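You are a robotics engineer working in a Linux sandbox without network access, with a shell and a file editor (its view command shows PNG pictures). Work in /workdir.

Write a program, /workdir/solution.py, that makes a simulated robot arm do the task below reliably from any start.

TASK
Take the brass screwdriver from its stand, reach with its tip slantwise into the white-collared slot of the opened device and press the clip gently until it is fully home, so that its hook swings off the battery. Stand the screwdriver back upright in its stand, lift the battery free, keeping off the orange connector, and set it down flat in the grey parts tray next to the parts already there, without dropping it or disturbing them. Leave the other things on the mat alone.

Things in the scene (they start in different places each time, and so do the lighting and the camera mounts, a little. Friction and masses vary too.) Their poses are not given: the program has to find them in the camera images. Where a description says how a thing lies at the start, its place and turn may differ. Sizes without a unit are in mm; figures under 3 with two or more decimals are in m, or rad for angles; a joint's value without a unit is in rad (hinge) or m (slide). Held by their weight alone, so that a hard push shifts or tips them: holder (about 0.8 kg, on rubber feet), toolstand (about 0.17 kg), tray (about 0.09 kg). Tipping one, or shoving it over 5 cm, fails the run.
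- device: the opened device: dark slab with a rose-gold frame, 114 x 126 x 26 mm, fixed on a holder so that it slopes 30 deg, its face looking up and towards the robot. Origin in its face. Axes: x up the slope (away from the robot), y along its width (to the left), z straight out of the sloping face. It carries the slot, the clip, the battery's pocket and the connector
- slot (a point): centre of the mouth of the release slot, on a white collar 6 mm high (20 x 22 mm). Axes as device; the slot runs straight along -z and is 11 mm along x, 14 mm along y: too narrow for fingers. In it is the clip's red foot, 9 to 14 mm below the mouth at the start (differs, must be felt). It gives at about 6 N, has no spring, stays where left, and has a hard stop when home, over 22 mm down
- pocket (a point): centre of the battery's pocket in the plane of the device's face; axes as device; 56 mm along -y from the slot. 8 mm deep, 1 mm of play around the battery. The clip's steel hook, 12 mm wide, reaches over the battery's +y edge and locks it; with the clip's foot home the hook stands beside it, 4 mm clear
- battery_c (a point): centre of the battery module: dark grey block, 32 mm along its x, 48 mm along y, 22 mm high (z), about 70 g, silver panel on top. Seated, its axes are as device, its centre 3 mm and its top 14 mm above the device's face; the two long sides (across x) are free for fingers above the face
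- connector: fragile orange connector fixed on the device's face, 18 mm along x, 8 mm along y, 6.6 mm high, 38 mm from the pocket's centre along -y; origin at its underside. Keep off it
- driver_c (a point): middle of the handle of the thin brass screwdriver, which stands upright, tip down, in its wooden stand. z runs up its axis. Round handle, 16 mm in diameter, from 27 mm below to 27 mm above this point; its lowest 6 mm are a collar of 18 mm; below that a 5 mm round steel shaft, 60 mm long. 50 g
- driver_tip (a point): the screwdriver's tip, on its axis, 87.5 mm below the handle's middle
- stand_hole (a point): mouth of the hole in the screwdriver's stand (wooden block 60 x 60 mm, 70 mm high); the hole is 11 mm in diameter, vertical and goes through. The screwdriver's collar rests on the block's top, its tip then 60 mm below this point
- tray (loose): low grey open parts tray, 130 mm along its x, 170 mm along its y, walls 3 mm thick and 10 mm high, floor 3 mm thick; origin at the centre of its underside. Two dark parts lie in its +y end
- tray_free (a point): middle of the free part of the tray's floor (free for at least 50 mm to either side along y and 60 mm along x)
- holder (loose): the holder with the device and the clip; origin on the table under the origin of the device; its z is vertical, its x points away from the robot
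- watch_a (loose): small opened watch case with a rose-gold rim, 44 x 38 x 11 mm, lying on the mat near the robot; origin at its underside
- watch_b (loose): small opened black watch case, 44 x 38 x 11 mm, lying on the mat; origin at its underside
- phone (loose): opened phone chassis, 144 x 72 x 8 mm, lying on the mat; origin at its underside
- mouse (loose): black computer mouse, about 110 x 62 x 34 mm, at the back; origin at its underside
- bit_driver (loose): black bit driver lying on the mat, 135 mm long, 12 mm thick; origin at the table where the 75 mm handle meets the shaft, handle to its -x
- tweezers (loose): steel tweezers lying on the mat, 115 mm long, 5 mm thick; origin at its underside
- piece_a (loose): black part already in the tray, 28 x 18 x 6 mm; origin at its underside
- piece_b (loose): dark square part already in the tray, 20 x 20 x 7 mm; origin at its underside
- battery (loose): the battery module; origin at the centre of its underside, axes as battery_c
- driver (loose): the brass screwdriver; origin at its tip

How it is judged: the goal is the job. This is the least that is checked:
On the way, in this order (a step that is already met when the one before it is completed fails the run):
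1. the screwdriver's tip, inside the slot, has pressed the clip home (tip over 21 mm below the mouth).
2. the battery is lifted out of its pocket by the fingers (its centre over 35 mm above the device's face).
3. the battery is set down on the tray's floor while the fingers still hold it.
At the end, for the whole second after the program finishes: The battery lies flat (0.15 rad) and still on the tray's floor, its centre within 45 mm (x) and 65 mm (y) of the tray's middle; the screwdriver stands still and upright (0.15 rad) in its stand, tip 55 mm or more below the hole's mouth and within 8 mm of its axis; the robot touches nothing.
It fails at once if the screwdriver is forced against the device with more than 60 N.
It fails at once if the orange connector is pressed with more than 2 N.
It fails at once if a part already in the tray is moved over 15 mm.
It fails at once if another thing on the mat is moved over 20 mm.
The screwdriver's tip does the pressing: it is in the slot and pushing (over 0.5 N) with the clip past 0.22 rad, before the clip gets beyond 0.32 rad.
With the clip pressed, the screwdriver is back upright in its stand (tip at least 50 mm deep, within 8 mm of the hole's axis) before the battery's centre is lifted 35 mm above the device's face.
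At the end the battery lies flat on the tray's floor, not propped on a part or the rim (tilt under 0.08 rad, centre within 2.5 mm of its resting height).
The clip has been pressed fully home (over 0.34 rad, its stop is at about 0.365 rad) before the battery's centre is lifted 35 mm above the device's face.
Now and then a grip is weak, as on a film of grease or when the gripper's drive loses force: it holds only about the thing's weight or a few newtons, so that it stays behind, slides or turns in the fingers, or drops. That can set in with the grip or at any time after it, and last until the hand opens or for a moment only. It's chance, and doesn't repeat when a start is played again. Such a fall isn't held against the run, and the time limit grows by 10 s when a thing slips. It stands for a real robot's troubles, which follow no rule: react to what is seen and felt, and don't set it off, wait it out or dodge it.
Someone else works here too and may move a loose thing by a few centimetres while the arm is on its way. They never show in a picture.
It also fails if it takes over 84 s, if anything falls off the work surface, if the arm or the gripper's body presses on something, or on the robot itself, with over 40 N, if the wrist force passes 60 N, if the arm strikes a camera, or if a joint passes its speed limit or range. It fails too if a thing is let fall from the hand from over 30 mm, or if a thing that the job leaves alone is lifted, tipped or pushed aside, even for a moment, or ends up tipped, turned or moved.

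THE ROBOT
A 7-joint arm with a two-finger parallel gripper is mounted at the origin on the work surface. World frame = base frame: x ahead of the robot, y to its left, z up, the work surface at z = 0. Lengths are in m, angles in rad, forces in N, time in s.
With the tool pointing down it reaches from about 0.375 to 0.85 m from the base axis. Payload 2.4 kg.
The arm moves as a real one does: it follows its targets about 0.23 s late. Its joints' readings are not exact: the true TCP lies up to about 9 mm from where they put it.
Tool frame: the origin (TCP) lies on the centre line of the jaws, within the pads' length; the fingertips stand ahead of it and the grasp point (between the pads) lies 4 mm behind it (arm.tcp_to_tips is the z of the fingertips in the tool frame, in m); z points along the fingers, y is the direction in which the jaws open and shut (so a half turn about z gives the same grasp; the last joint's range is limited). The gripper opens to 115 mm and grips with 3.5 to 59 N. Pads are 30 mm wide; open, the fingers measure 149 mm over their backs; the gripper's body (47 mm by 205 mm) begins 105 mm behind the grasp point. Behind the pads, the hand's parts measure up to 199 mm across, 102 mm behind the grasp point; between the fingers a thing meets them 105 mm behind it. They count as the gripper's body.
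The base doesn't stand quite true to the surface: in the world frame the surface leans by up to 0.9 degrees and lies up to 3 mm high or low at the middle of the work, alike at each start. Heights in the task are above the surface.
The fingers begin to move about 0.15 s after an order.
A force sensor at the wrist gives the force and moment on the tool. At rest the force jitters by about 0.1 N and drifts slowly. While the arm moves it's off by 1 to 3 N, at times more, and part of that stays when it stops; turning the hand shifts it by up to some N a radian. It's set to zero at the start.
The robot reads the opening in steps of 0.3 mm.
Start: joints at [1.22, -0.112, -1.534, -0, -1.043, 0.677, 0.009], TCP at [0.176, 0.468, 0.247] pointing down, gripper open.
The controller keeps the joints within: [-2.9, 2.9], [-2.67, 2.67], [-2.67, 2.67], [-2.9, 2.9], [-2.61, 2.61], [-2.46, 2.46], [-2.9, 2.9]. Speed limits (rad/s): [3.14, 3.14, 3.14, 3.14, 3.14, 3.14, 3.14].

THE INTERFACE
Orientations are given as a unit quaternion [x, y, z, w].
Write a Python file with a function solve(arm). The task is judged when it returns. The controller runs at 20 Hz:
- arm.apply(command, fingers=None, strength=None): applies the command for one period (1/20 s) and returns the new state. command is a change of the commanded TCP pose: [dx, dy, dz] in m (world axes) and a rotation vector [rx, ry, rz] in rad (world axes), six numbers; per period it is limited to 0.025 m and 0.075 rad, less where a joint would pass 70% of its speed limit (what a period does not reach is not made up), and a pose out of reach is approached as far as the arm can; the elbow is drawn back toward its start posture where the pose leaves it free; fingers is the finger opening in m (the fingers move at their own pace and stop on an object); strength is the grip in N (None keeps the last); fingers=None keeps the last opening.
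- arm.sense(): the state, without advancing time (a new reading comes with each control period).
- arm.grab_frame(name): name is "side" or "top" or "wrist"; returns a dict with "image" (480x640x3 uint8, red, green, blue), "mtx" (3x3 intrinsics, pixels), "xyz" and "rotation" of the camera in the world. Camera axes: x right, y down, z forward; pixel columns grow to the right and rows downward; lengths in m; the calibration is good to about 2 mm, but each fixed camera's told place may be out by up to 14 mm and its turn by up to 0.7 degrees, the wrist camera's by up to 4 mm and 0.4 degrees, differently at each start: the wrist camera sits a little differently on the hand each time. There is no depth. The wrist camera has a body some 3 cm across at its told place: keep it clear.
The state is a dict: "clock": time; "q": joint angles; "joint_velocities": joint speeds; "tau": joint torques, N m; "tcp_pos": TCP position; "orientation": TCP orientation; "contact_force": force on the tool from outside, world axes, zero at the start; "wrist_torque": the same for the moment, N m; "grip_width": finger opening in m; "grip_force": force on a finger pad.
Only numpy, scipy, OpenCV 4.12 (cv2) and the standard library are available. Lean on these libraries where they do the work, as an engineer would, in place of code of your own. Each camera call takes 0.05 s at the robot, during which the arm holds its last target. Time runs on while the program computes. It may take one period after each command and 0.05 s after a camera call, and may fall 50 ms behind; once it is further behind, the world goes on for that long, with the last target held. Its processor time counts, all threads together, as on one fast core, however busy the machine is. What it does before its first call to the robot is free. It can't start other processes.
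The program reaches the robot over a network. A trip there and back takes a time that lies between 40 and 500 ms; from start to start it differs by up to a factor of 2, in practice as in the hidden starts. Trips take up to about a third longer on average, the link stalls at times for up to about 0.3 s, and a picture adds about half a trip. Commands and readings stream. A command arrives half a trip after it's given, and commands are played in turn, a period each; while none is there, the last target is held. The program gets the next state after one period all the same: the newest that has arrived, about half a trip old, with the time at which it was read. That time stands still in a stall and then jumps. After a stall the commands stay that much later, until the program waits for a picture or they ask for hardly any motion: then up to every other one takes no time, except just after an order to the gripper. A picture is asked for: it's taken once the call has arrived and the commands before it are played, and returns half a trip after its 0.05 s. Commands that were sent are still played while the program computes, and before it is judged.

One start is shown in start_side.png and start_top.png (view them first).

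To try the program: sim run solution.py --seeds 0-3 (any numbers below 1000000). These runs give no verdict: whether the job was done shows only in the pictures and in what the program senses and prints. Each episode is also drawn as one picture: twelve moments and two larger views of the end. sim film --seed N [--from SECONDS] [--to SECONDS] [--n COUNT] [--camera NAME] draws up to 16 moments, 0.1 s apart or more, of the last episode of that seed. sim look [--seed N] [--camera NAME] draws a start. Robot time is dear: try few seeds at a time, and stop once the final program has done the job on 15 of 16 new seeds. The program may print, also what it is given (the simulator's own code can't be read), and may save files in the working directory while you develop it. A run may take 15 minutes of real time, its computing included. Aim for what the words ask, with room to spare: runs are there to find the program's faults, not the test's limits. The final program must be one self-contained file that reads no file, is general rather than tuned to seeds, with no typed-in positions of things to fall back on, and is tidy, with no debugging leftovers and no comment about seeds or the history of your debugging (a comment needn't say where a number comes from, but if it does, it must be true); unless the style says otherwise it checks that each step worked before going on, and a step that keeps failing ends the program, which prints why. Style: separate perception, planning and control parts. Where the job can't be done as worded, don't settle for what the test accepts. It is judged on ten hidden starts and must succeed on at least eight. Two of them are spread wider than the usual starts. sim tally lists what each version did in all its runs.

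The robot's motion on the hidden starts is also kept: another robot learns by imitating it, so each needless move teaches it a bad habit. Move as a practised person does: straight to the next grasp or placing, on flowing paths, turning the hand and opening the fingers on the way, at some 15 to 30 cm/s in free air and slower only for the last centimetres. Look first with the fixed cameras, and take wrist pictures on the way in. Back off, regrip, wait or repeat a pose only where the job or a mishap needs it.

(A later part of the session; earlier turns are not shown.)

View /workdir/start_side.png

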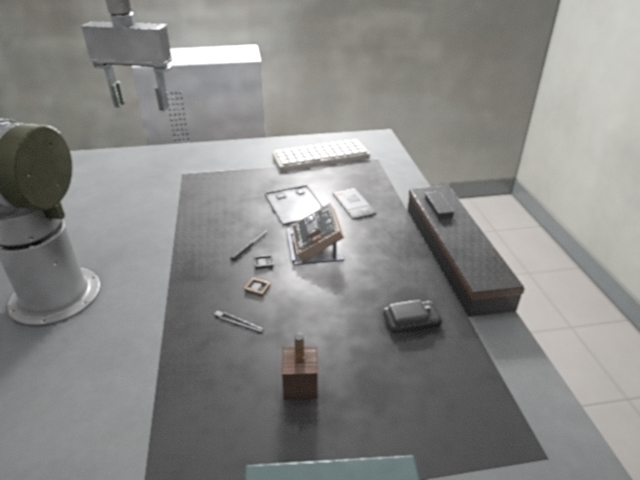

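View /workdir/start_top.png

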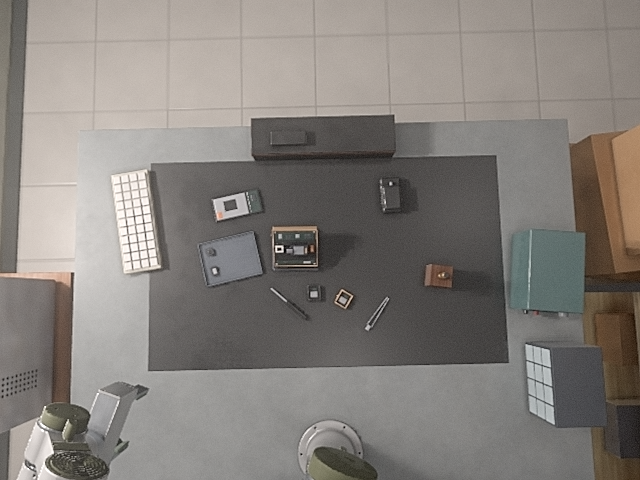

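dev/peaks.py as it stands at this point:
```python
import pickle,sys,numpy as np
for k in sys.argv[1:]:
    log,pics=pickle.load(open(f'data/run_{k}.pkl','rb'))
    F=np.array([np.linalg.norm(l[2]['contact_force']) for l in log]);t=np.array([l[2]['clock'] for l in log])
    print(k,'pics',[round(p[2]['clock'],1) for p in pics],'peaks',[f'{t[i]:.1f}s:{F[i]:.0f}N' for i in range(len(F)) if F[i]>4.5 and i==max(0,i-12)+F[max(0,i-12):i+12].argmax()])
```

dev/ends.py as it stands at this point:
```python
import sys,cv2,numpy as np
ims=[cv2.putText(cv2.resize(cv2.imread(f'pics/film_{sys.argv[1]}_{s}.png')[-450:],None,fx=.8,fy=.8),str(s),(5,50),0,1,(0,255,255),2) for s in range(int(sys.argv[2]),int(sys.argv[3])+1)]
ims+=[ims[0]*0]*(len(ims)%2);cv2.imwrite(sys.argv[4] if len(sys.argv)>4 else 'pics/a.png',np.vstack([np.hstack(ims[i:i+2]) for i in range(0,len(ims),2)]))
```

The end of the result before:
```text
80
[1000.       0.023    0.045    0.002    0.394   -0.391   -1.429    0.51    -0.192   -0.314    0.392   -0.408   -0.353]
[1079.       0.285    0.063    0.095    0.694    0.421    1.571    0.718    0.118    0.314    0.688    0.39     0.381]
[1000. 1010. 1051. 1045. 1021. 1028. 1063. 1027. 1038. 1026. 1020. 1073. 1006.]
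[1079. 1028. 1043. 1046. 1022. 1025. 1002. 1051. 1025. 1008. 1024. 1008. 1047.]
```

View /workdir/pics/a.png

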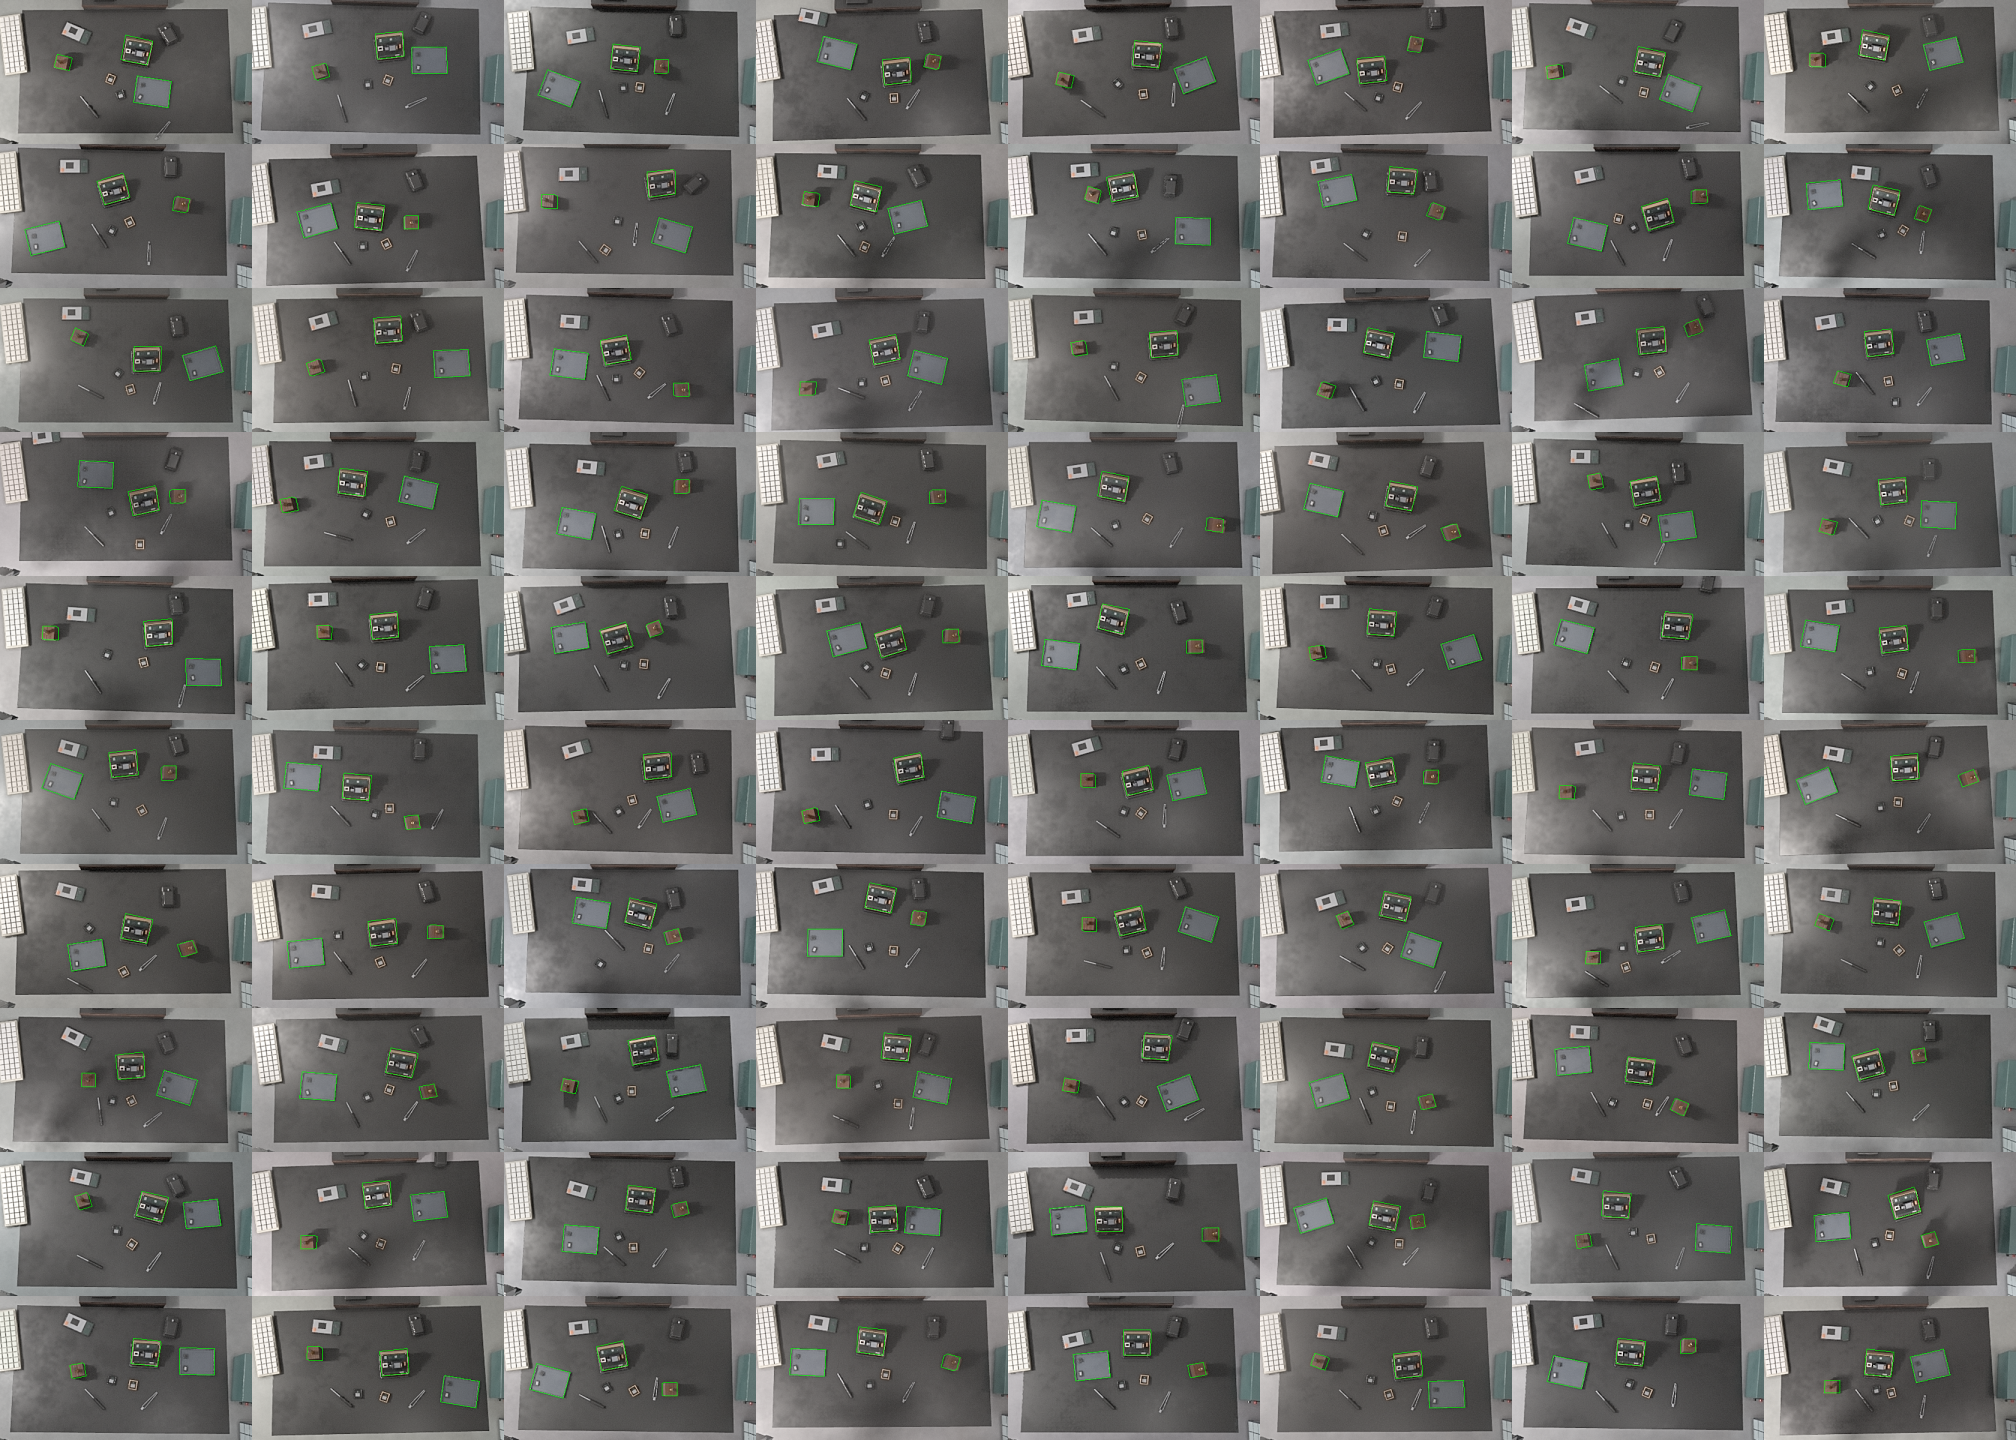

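```bash
cd /workdir; wc -l solution.py; sed -n '/^# Control/,$p' solution.py; cat > dev/speed.py <<'E'
import pickle,sys,numpy as np,cv2
im=np.full((260*(len(sys.argv)-1),1800,3),255,np.uint8)
for j,k in enumerate(sys.argv[1:]):
    log,pics=pickle.load(open(f'data/run_{k}.pkl','rb'));t,i=np.unique([l[2]['clock'] for l in log],return_index=True)
    P=np.array([l[2]['tcp_pos'] for l in log])[i];F=np.array([np.linalg.norm(l[2]['contact_force']) for l in log])[i];v=np.linalg.norm(np.diff(P,axis=0),axis=1)/np.diff(t);y=260*j+250
    for a in (0,.1,.2,.3): cv2.line(im,(0,int(y-a*700)),(1800,int(y-a*700)),(220,220,220))
    cv2.polylines(im,[np.int32(np.c_[t[1:]*60,y-v*700])],False,(200,0,0),2);cv2.polylines(im,[np.int32(np.c_[t*60,y-F*7])],False,(0,0,220),1)
    for p in pics: cv2.circle(im,(int(p[2]['clock']*60),y),5,(0,160,0),-1)
cv2.imwrite('pics/a.png',im)
E
python3 dev/speed.py f949253 f787427
```

View /workdir/pics/a.png

```text
1245 solution.py
# Control
# ======================================================================================

class Controller:
    """Streams hand poses to the arm, and keeps track of the target that they add up to."""

    def __init__(self, arm):
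        self.arm = arm
        self.state = arm.sense()
        upright = Rotation.align_vectors([-UP], [axis(self.hand, 2)])[0]
        self.target = pose(START_TARGET, upright * self.hand.rotation)
        self.fingers = self.strength = None
        self.forces = deque([self.force], maxlen=8)

    @property
    def hand(self):
        return pose(self.state["tcp_pos"], Rotation.from_quat(self.state["orientation"]))

    @property
    def force(self):
        return np.asarray(self.state["contact_force"])

    @property
    def opening(self):
        return self.state["grip_width"]

    def picture(self, camera):
        frame = self.arm.grab_frame(camera)
        self.state = self.arm.sense()
        return frame

    def step(self, target):
        turn = target.rotation * self.target.rotation.inv()
        command = np.r_[target.translation - self.target.translation, turn.as_rotvec()]
        self.state = self.arm.apply(command, self.fingers, self.strength)
        self.target, self.fingers, self.strength = target, None, None
        self.forces.append(self.force)

    def move(self, *legs, until=None):
        """Follow the legs; returns True if the condition `until` cut the move short."""
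        for target in plan_path(self.target, legs):
            self.step(target)
            if until is not None and until():
                return True
        return False

    def wait(self, until, seconds):
        """Hold the target until the condition is met; returns False if it is not in time."""
        for _ in range(round(seconds / PERIOD)):
            if until():
                return True
            self.step(self.target)
        return until()

    def lag(self):
        """Where the target lies from the hand, in the hand's axes."""
        return self.hand.inv().apply(self.target.translation)

    def line_up(self):
        """Before a tight spot, let the arm make up any sideways lag that it still has."""
        self.wait(lambda: np.linalg.norm(self.lag()[:2]) < 1.5 * MM, 0.8)

    def settle(self):
        """Come to rest, and make up for any commands that a joint's limit has cut short."""
        for _ in range(2):
            if self.wait(lambda: np.linalg.norm(coordinates(self.hand) - coordinates(self.target)) < 2 * MM, 1.2):
                return
            wanted, self.target = self.target, self.hand
            self.move(Leg(wanted, NEAR))

    def reach(self, *legs, until):
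        """Follow the legs until the hand is at their end; returns True if `until` stopped it."""
        stopped = self.move(*legs, until=until)
        if not stopped:
            self.wait(lambda: until() or np.linalg.norm(self.lag()) < 3 * MM, 1.0)
            stopped = until()
        if stopped:
            self.ease_off()
        return stopped

    def ease_off(self):
        """Draw the target, which runs ahead of the hand, back to where the hand was stopped."""
        back = self.hand.translation - self.target.translation
        count = int(np.linalg.norm(back) / (15 * MM)) + 1
        for _ in range(count):
            self.step(shifted(self.target, back / count))

    def pushed(self, direction, limit):
        """A condition: the force along a direction has grown by more than the limit from now.

        The limit is raised while the arm moves briskly, as the sensor is less exact then.
        """
        zero = self.steady_force()
        return lambda: (self.force - zero) @ direction > limit + min(2.0, 100 * np.linalg.norm(self.lag()))

    def steady_force(self):
        return np.median(self.forces, axis=0)

    def set_fingers(self, opening, strength=None):
        self.fingers, self.strength = opening, strength

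    def grip(self, strength):
        self.set_fingers(0.0, strength)
        widths = deque(maxlen=3)
        start = self.opening

        def closed():
            if not widths or self.state["clock"] > widths[-1][0]:
                widths.append((self.state["clock"], self.opening))
            stalled = self.opening < start - 2 * MM and widths[0][1] - self.opening < 0.4 * MM
            return stalled or self.state["grip_force"] > 0.7 * strength

        self.wait(closed, 1.5)

    def release(self, opening):
        held = self.opening
        self.set_fingers(opening)
        self.wait(lambda: self.opening > held + 1.5 * MM, 1.5)


class ClipFeeler:
    """Follows the depth of the screwdriver's tip in the slot and the force on it."""

    def __init__(self, control, slot, reach):
        self.control, self.slot, self.reach = control, slot, reach
        self.zero = control.steady_force()
        self.readings = {}

    @property
    def depth(self):
        return -self.slot.inv().apply(self.control.hand.apply(self.reach * UP))[2]

    @property
    def push(self):
        return (self.control.force - self.zero) @ axis(self.slot, 2)

    def touches(self):
        return self.push > 3.5

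    def is_stopped(self):
        """Whether the push has risen above the steady force at which the clip gives."""
        push = self.push
        if self.touches():
            self.readings[self.control.state["clock"]] = self.depth, push
        else:
            self.readings.clear()
        if push < 8:
            return False
        depths, pushes = np.array(list(self.readings.values())).T
        has_given = np.ptp(depths) > 5 * MM and self.depth > 20 * MM
        return push > 11.5 or self.depth < 5 * MM or (has_given and push > np.median(pushes) + 2.5)


# ======================================================================================
# The job
# ======================================================================================

ATTEMPTS = 4
GOOD_SUPPORT = 0.45
WIDE_OPEN = 80 * MM
DRIVER_GRIP, BATTERY_GRIP = 45, 35
HOOK_CLEAR = 18.6 * MM  # the hook's edge lies beyond this y of the device when the clip is home


class Job:
    """The steps of the job. Each one returns the step that is to follow it.

    A step that ends in a tight spot leaves the legs that lead out of it in way_out,
    so that the next step can join them to its own way in without a stop.
    """

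    def __init__(self, arm):
        self.control = Controller(arm)
        self.stand, self.device, self.tray = self.look_around()
        self.yaw = yaw_of(self.device)
        self.mount = None
        self.grasp = None  # the hand's pose in the frame of the thing it holds
        self.held_width = None
        self.way_out = []
        self.searches = []  # steps that may yet find a lost thing
        self.clip_home = False
        self.hook_checked = False
        self.trouble = None

    def look_around(self):
        for _ in range(ATTEMPTS - 1):
            with suppress(Failure):
                return survey(View(self.control.picture("top")))
        return survey(View(self.control.picture("top")))

    def run(self):
        step, tries = self.take_driver, Counter()
        while step is not None:
            tries[step] += 1
            if tries[step] > ATTEMPTS:
                raise Failure(f"{step.__name__} was tried {ATTEMPTS} times: {self.trouble}")
            step = step()

    def mishap(self, trouble, next_step):
        self.trouble = trouble
        print(f"{self.control.state['clock']:.1f} s: {trouble}")
        return next_step

    def travel(self, *legs):
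        """Move through free air; returns False if the thing in the hand is lost on the way."""
        control = self.control
        legs, self.way_out = [*self.way_out, *legs], []
        free_from = control.state["clock"] + 0.7  # until then the last contact may still be felt

        def bumped():
            return control.state["clock"] > free_from and np.linalg.norm(control.force) > 20

        control.move(*legs, until=lambda: bumped() or self.has_lost_it())
        if bumped():
            control.ease_off()
            raise Failure("the hand has run into something")
        if self.trouble and not self.has_lost_it():
            control.settle()
        return not self.has_lost_it()

    def has_lost_it(self):
        return self.grasp is not None and self.control.opening < self.held_width - 4 * MM

    def let_go(self, opening):
        self.control.release(opening)
        self.grasp = None

    def look(self, locate, guess, name):
        """Find a thing in a wrist picture; returns its pose, the view and the hand's pose."""
        control = self.control
        for reach in (60 * MM, 110 * MM, 110 * MM):
            frame = control.picture("wrist")
            if self.mount is None:
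                mount, support = calibrate_mount(frame, control.opening)
                self.mount = mount if support > 0.4 else None
            if self.mount is not None:
                view, hand = wrist_view(frame, self.mount, control.opening)
                found, support = locate(view, guess, reach)
                if support > GOOD_SUPPORT:
                    return found, view, hand
            control.move(Leg(control.target * pose([15 * MM, 0, -25 * MM]), NEAR))
            control.settle()
        raise Failure(f"the wrist camera does not show the {'pads' if self.mount is None else name}")

    def close_on(self, grasp, opening, depth, strength, widths):
        """Go down around a thing over the last `depth` and grip it; returns whether that worked."""
        control = self.control
        control.set_fingers(opening)
        self.way_out = [Leg(backed_off(grasp, depth + 10 * MM), NEAR, 10 * MM)]
        speed = SLOW if self.trouble else NEAR
        if control.reach(Leg(backed_off(grasp, depth), FAST, 10 * MM), Leg(backed_off(grasp, 12 * MM), speed),
                         Leg(grasp, speed / 2), until=control.pushed(-axis(grasp, 2), 6)):
            if np.linalg.norm(control.hand.translation - grasp.translation) > 4 * MM:
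                return False
        control.grip(strength)
        if not widths[0] < control.opening < widths[1]:
            control.release(opening)
            return False
        self.held_width = control.opening
        self.way_out = [Leg(backed_off(grasp, 6 * MM), SLOW)]
        return True

    def point_at(self, mouth):
        """Bring the screwdriver's tip to just above a mouth, along its axis."""
        self.control.move(Leg(raised(mouth, 22 * MM) * self.grasp, NEAR, 10 * MM),
                          Leg(raised(mouth, 12 * MM) * self.grasp, NEAR), Leg(raised(mouth, 4 * MM) * self.grasp, SLOW))
        self.control.line_up()

    # The screwdriver.

    def take_driver(self):
        first_look = self.mount is None
        self.control.set_fingers(WIDE_OPEN)
        self.travel(Leg(hand_over(level(self.stand, self.yaw), 92 * MM)))
        stand, view, _ = self.look(locate_stand, self.stand, "stand")
        if first_look:  # the top camera is out by about as much for the other things
            error = np.clip(stand.translation - self.stand.translation, -25 * MM, 25 * MM) * (1, 1, 0.7)
            self.device, self.tray = shifted(self.device, error), shifted(self.tray, error)
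        self.stand = stand
        if not first_look and not driver_stands_in(view, stand):
            return self.search_on("screwdriver")
        if self.clip_home:
            return self.take_battery

        tip, grasp = raised(level(stand, self.yaw), -SHAFT_LENGTH), hand_over(pose(), DRIVER_REACH)
        if not self.close_on(tip * grasp, 32 * MM, 55 * MM, DRIVER_GRIP, (12 * MM, 19 * MM)):
            return self.mishap("the fingers have missed the handle", self.take_driver)
        self.grasp = grasp
        self.way_out += [Leg(raised(tip, 35 * MM) * grasp, NEAR), Leg(raised(tip, 135 * MM) * grasp, FAST, 35 * MM)]
        return self.press_clip

    def press_clip(self):
        control, slot = self.control, self.device * SLOT
        if not self.travel(Leg(raised(slot, 80 * MM) * self.grasp, FAST, 50 * MM),
                           Leg(raised(slot, 45 * MM) * self.grasp)):
            return self.driver_lost()
        self.device, view, hand = self.look(locate_device, self.device, "device")
        reach = held_driver_reach(view, hand)
        if reach is None or self.has_lost_it():
            return self.driver_lost()
        surplus = reach - self.grasp.translation[2]
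        if abs(surplus) < 7 * MM and not self.trouble:  # the stand is lower by about this much than it looked
            self.stand = shifted(self.stand, -0.6 * surplus * UP)
        slot, self.grasp = self.device * SLOT, hand_over(pose(), reach)

        def down_to(depth, speed, blend=0.0):
            return Leg(raised(slot, -depth) * self.grasp, speed, blend)

        self.point_at(slot)
        feeler = ClipFeeler(control, slot, reach)
        control.move(down_to(10 * MM, SLOW), down_to(28 * MM, PRESS), until=lambda: feeler.touches() or self.has_lost_it())
        if self.has_lost_it():
            return self.driver_lost()
        almost_home = max(feeler.depth + 11 * MM, feeler.depth + control.lag()[2])
        stopped = control.reach(down_to(min(almost_home, 30 * MM), PRESS), down_to(40 * MM, FEEL),
                                until=feeler.is_stopped)
        self.way_out = [down_to(feeler.depth - 5 * MM, SLOW), down_to(min(feeler.depth - 6 * MM, 0), NEAR),
                        down_to(-80 * MM, FAST, 40 * MM)]
        self.clip_home = stopped and feeler.depth > 20 * MM
        if not self.clip_home:
            return self.mishap("the clip was not felt to reach its stop, so the grip is taken afresh", self.stow_driver)
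        return self.stow_driver

    def stow_driver(self):
        hole = level(self.stand, self.yaw)
        if not self.travel(Leg(raised(hole, 75 * MM) * self.grasp, FAST, 50 * MM),
                           Leg(raised(hole, 45 * MM) * self.grasp)):
            return self.driver_lost()
        self.stand, view, hand = self.look(partial(locate_stand, height_spread=0.5 * MM), self.stand, "stand")
        reach = held_driver_reach(view, hand)
        if reach is None or self.has_lost_it():
            return self.driver_lost()
        hole, self.grasp = level(self.stand, self.yaw), hand_over(pose(), reach)
        if not self.lower_into(hole, min(SHAFT_LENGTH, reach - FINGERTIPS)):
            if self.has_lost_it():
                return self.driver_lost()
            return self.mishap("the tip has missed the stand's hole", self.stow_driver)
        self.let_go(60 * MM)
        self.way_out = [Leg(hand_over(hole, 110 * MM), FAST, 35 * MM)]
        return self.take_battery if self.clip_home else self.take_driver

    def lower_into(self, hole, depth, entry_speed=SLOW):
        """Lower the screwdriver until it rests on the stand; returns whether its shaft went in."""
        control = self.control
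        self.point_at(hole)
        stages = ((13 * MM, entry_speed), (depth - 11 * MM, NEAR), (depth - 3 * MM, SLOW), (depth + 7 * MM, FEEL))
        touches = control.pushed(UP, 3.5)
        control.reach(*(Leg(raised(hole, -d) * self.grasp, speed) for d, speed in stages),
                      until=lambda: touches() or self.has_lost_it())
        self.way_out = [Leg(raised(hole, 25 * MM) * self.grasp, NEAR)]
        return (hole.inv() * control.hand * self.grasp.inv()).translation[2] < 15 * MM - depth

    # The battery.

    def take_battery(self):
        seated = self.device * SEATED_BATTERY
        self.control.set_fingers(60 * MM)
        self.travel(Leg(hand_over(seated, 120 * MM), FAST, 60 * MM), Leg(hand_over(seated, 55 * MM)))
        self.device, view, _ = self.look(locate_device, self.device, "device")
        hook_in_the_way = not self.hook_checked and hook_edge(view, self.device) < HOOK_CLEAR
        self.hook_checked = not hook_in_the_way
        if hook_in_the_way:
            self.clip_home = False
            self.way_out = [Leg(hand_over(seated, 140 * MM), FAST, 40 * MM)]
            return self.mishap("the hook is still over the battery", self.take_driver)
        battery, support = locate_battery_on_device(view, self.device)
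        if support < 0.6:
            return self.search_on("battery")

        grasp = hand_over(pose(), BATTERY_GRASP)
        if not self.close_on(battery * grasp, 46 * MM, 24 * MM, BATTERY_GRIP, (29 * MM, 35 * MM)):
            return self.mishap("the fingers have missed the battery", self.take_battery)
        self.grasp = grasp
        self.way_out += [Leg(raised(battery, 14 * MM) * grasp, NEAR),
                         Leg(raised(battery, 70 * MM) * grasp, FAST, 30 * MM)]
        return self.place_battery

    def over_tray(self, height):
        """The hand's pose with the battery flat at this height over the free part of the tray."""
        yaw = self.yaw - coordinates(self.grasp)[5] / TURN_ARM
        return raised(level(self.tray * TRAY_FREE, yaw), BATTERY_BOX[:, 2].max() + height) * self.grasp

    def place_battery(self):
        control = self.control
        if not self.travel(Leg(self.over_tray(85 * MM), FAST, 70 * MM), Leg(self.over_tray(40 * MM))):
            return self.battery_lost()
        self.tray, view, hand = self.look(locate_tray, self.tray, "tray")
        if self.has_lost_it():
            return self.battery_lost()
        held, support = locate_held_battery(view, hand, hand * self.grasp.inv())
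        slip = held.inv() * hand * self.grasp.inv()
        if support > 0.6 and (np.linalg.norm(slip.translation) > 3.5 * MM or slip.rotation.magnitude() > 0.08):
            self.grasp = held.inv() * hand

        touches = control.pushed(UP, 4)
        stages = ((22 * MM, NEAR, 10 * MM), (10 * MM, NEAR, 0), (3 * MM, SLOW, 0), (-10 * MM, FEEL, 0))
        stopped = control.reach(*(Leg(self.over_tray(height), speed, blend) for height, speed, blend in stages),
                                until=lambda: touches() or self.has_lost_it())
        if self.has_lost_it():
            return self.battery_lost()
        if not stopped or control.hand.translation[2] > self.over_tray(10 * MM).translation[2]:
            return self.mishap("the battery was not felt to rest on the tray's floor", self.place_battery)
        rest = control.hand * self.grasp.inv()
        self.let_go(self.held_width + 22 * MM)
        self.travel(Leg(shifted(control.target, 55 * MM * UP)))
        view, _ = wrist_view(control.picture("wrist"), self.mount, control.opening)
        if fit_lying_battery(view, rest).support < GOOD_SUPPORT:
            return self.mishap("the battery does not lie where it was set down", self.pick_up_battery)
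        return None

    # Getting back what has slipped out of the hand.

    def driver_lost(self):
        return self.start_search("screwdriver", self.pick_up_driver,
                                 {self.take_driver: self.stand, self.take_driver_from_slot: self.device * SLOT})

    def battery_lost(self):
        return self.start_search("battery", self.pick_up_battery, {self.take_battery: self.device * SEATED_BATTERY})

    def start_search(self, name, table_step, seats):
        """Look first in a seat that the hand is still near, then on the table, then in the other seats."""
        place = (self.control.hand * self.grasp.inv()).translation
        distances = {step: np.linalg.norm(seat.inv().apply(place)[:2]) for step, seat in seats.items()}
        distances[table_step] = 60 * MM
        self.searches = sorted(distances, key=distances.get)
        self.let_go(WIDE_OPEN)
        return self.mishap(f"the {name} has slipped out of the fingers", self.search_on(name))

    def search_on(self, name):
        if not self.searches:
            raise Failure(f"the {name} is nowhere to be seen")
        return self.searches.pop(0)

    def search_table(self, locate, far_end, support_needed):
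        """Look down for a fallen thing, first under the hand, then along the way between the device and far_end."""
        control = self.control
        control.set_fingers(110 * MM)
        here = raised(control.hand, 40 * MM).translation
        way = np.linspace(self.device.translation - (0.06, 0, 0), far_end.translation, 3)
        way = sorted(way, key=lambda point: np.linalg.norm(point - here))
        for place in [here] + [point for point in way if np.linalg.norm((point - here)[:2]) > 60 * MM]:
            for height, reach in ((190 * MM, 180 * MM), (145 * MM, 30 * MM)):
                floor = self.floor_under(place)
                above = hand_over(floor, height) * pose([50 * MM, 0, 0])
                rise = max(0, (above.translation - control.target.translation)[2]) * UP
                self.travel(Leg(shifted(control.target, rise), FAST, 40 * MM), Leg(above))
                view, _ = wrist_view(control.picture("wrist"), self.mount, control.opening)
                view.hide(self.device.apply(DEVICE_BOX))
                view.hide(self.stand.apply(STAND_BOX))
                found, support = locate(view, floor, reach)
                if support < support_needed:
                    break
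                place = found.translation
            else:
                return found
        return None

    def floor_under(self, position):
        """A level frame on what a thing lies on at this place: the tray's floor or the table."""
        in_tray = np.all(np.abs(self.tray.inv().apply(position)[:2]) < TRAY_BOX.max(axis=0)[:2])
        height = self.device.translation[2] - DEVICE_HEIGHT + in_tray * TRAY_FREE.translation[2]
        return pose([*position[:2], height], about_z(self.yaw))

    def take_driver_from_slot(self):
        self.travel(Leg(hand_over(self.device * SLOT, 135 * MM) * pose([20 * MM, 10 * MM, 0])))
        self.device, view, _ = self.look(locate_device, self.device, "device")
        tip = locate_driver_in_slot(view, self.device * SLOT)
        if tip is None:
            return self.search_on("screwdriver")
        grasp = hand_over(pose(), DRIVER_REACH + 6 * MM)
        if not self.close_on(tip * grasp, 44 * MM, 52 * MM, DRIVER_GRIP, (12 * MM, 19 * MM)):
            return self.mishap("the fingers have missed the handle", self.take_driver_from_slot)
        self.grasp = grasp
        self.way_out += [Leg(raised(tip, 30 * MM) * grasp, NEAR), Leg(raised(tip, 90 * MM) * grasp, FAST, 35 * MM)]
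        return self.stow_driver if self.clip_home else self.press_clip

    def pick_up_driver(self):
        handle = self.search_table(locate_lying_driver, self.stand, 0.55)
        if handle is None:
            return self.search_on("screwdriver")
        hand = lying_driver_grasp(handle)
        self.control.set_fingers(34 * MM)
        self.travel(Leg(shifted(hand, 110 * MM * UP), FAST, 30 * MM), Leg(backed_off(hand, 35 * MM)))
        if not self.close_on(hand, 34 * MM, 25 * MM, DRIVER_GRIP, (10 * MM, 21 * MM)):
            return self.mishap("the fingers have missed the lying screwdriver", self.pick_up_driver)
        tip = handle * LYING_TIP
        self.grasp = tip.inv() * self.control.hand
        self.way_out += [Leg(shifted(hand, 200 * MM * UP), FAST, 50 * MM)]
        return self.stand_driver_up

    def stand_driver_up(self):
        """Put a screwdriver that is held slantwise into its stand, the hand leaning over the table's middle."""
        yaw = middle_yaw(self.stand.translation) + (0 if self.stand.translation[1] > 0 else np.pi)
        beside = pose([0, -85 * MM, 0])  # from where the fingers do not hide the stand
        if not self.travel(Leg(raised(level(self.stand, yaw), 70 * MM) * self.grasp * beside, FAST, 30 * MM),
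                           Leg(raised(level(self.stand, yaw), 30 * MM) * self.grasp * beside)):
            return self.driver_lost()
        self.stand, _, _ = self.look(partial(locate_stand, height_spread=4 * MM), self.stand, "stand")
        for offset in (0, 4 * MM, -4 * MM, 8 * MM, -8 * MM):
            if self.lower_into(level(self.stand, yaw) * pose([offset, 0, 0]), SHAFT_LENGTH, PRESS):
                break
            if not self.travel():
                return self.driver_lost()
        else:
            return self.mishap("the tip has missed the stand's hole", self.stand_driver_up)
        self.let_go(WIDE_OPEN)
        self.way_out = [Leg(shifted(self.control.target, 70 * MM * UP), NEAR, 15 * MM)]
        return self.take_battery if self.clip_home else self.take_driver

    def pick_up_battery(self):
        battery = self.search_table(locate_lying_battery, self.tray, 0.7)
        if battery is None:
            return self.search_on("battery")
        battery, hand = lying_battery_grasp(battery)
        width = np.ptp(battery.apply(BATTERY_BOX) @ axis(hand, 1))
        self.control.set_fingers(width + 16 * MM)
        self.travel(Leg(shifted(hand, 100 * MM * UP), FAST, 30 * MM), Leg(backed_off(hand, 45 * MM)))
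        if not self.close_on(hand, width + 16 * MM, 30 * MM, BATTERY_GRIP, (width - 3 * MM, width + 3 * MM)):
            return self.mishap("the fingers have missed the fallen battery", self.pick_up_battery)
        self.grasp = battery.inv() * self.control.hand
        self.way_out += [Leg(shifted(hand, 110 * MM * UP), FAST, 30 * MM)]
        return self.place_battery


def solve(arm):
    try:
        Job(arm).run()
    except Failure as failure:
        print(f"Stopped: {failure}")
    else:
        print("Done: the screwdriver is in its stand and the battery lies in the tray.")
```

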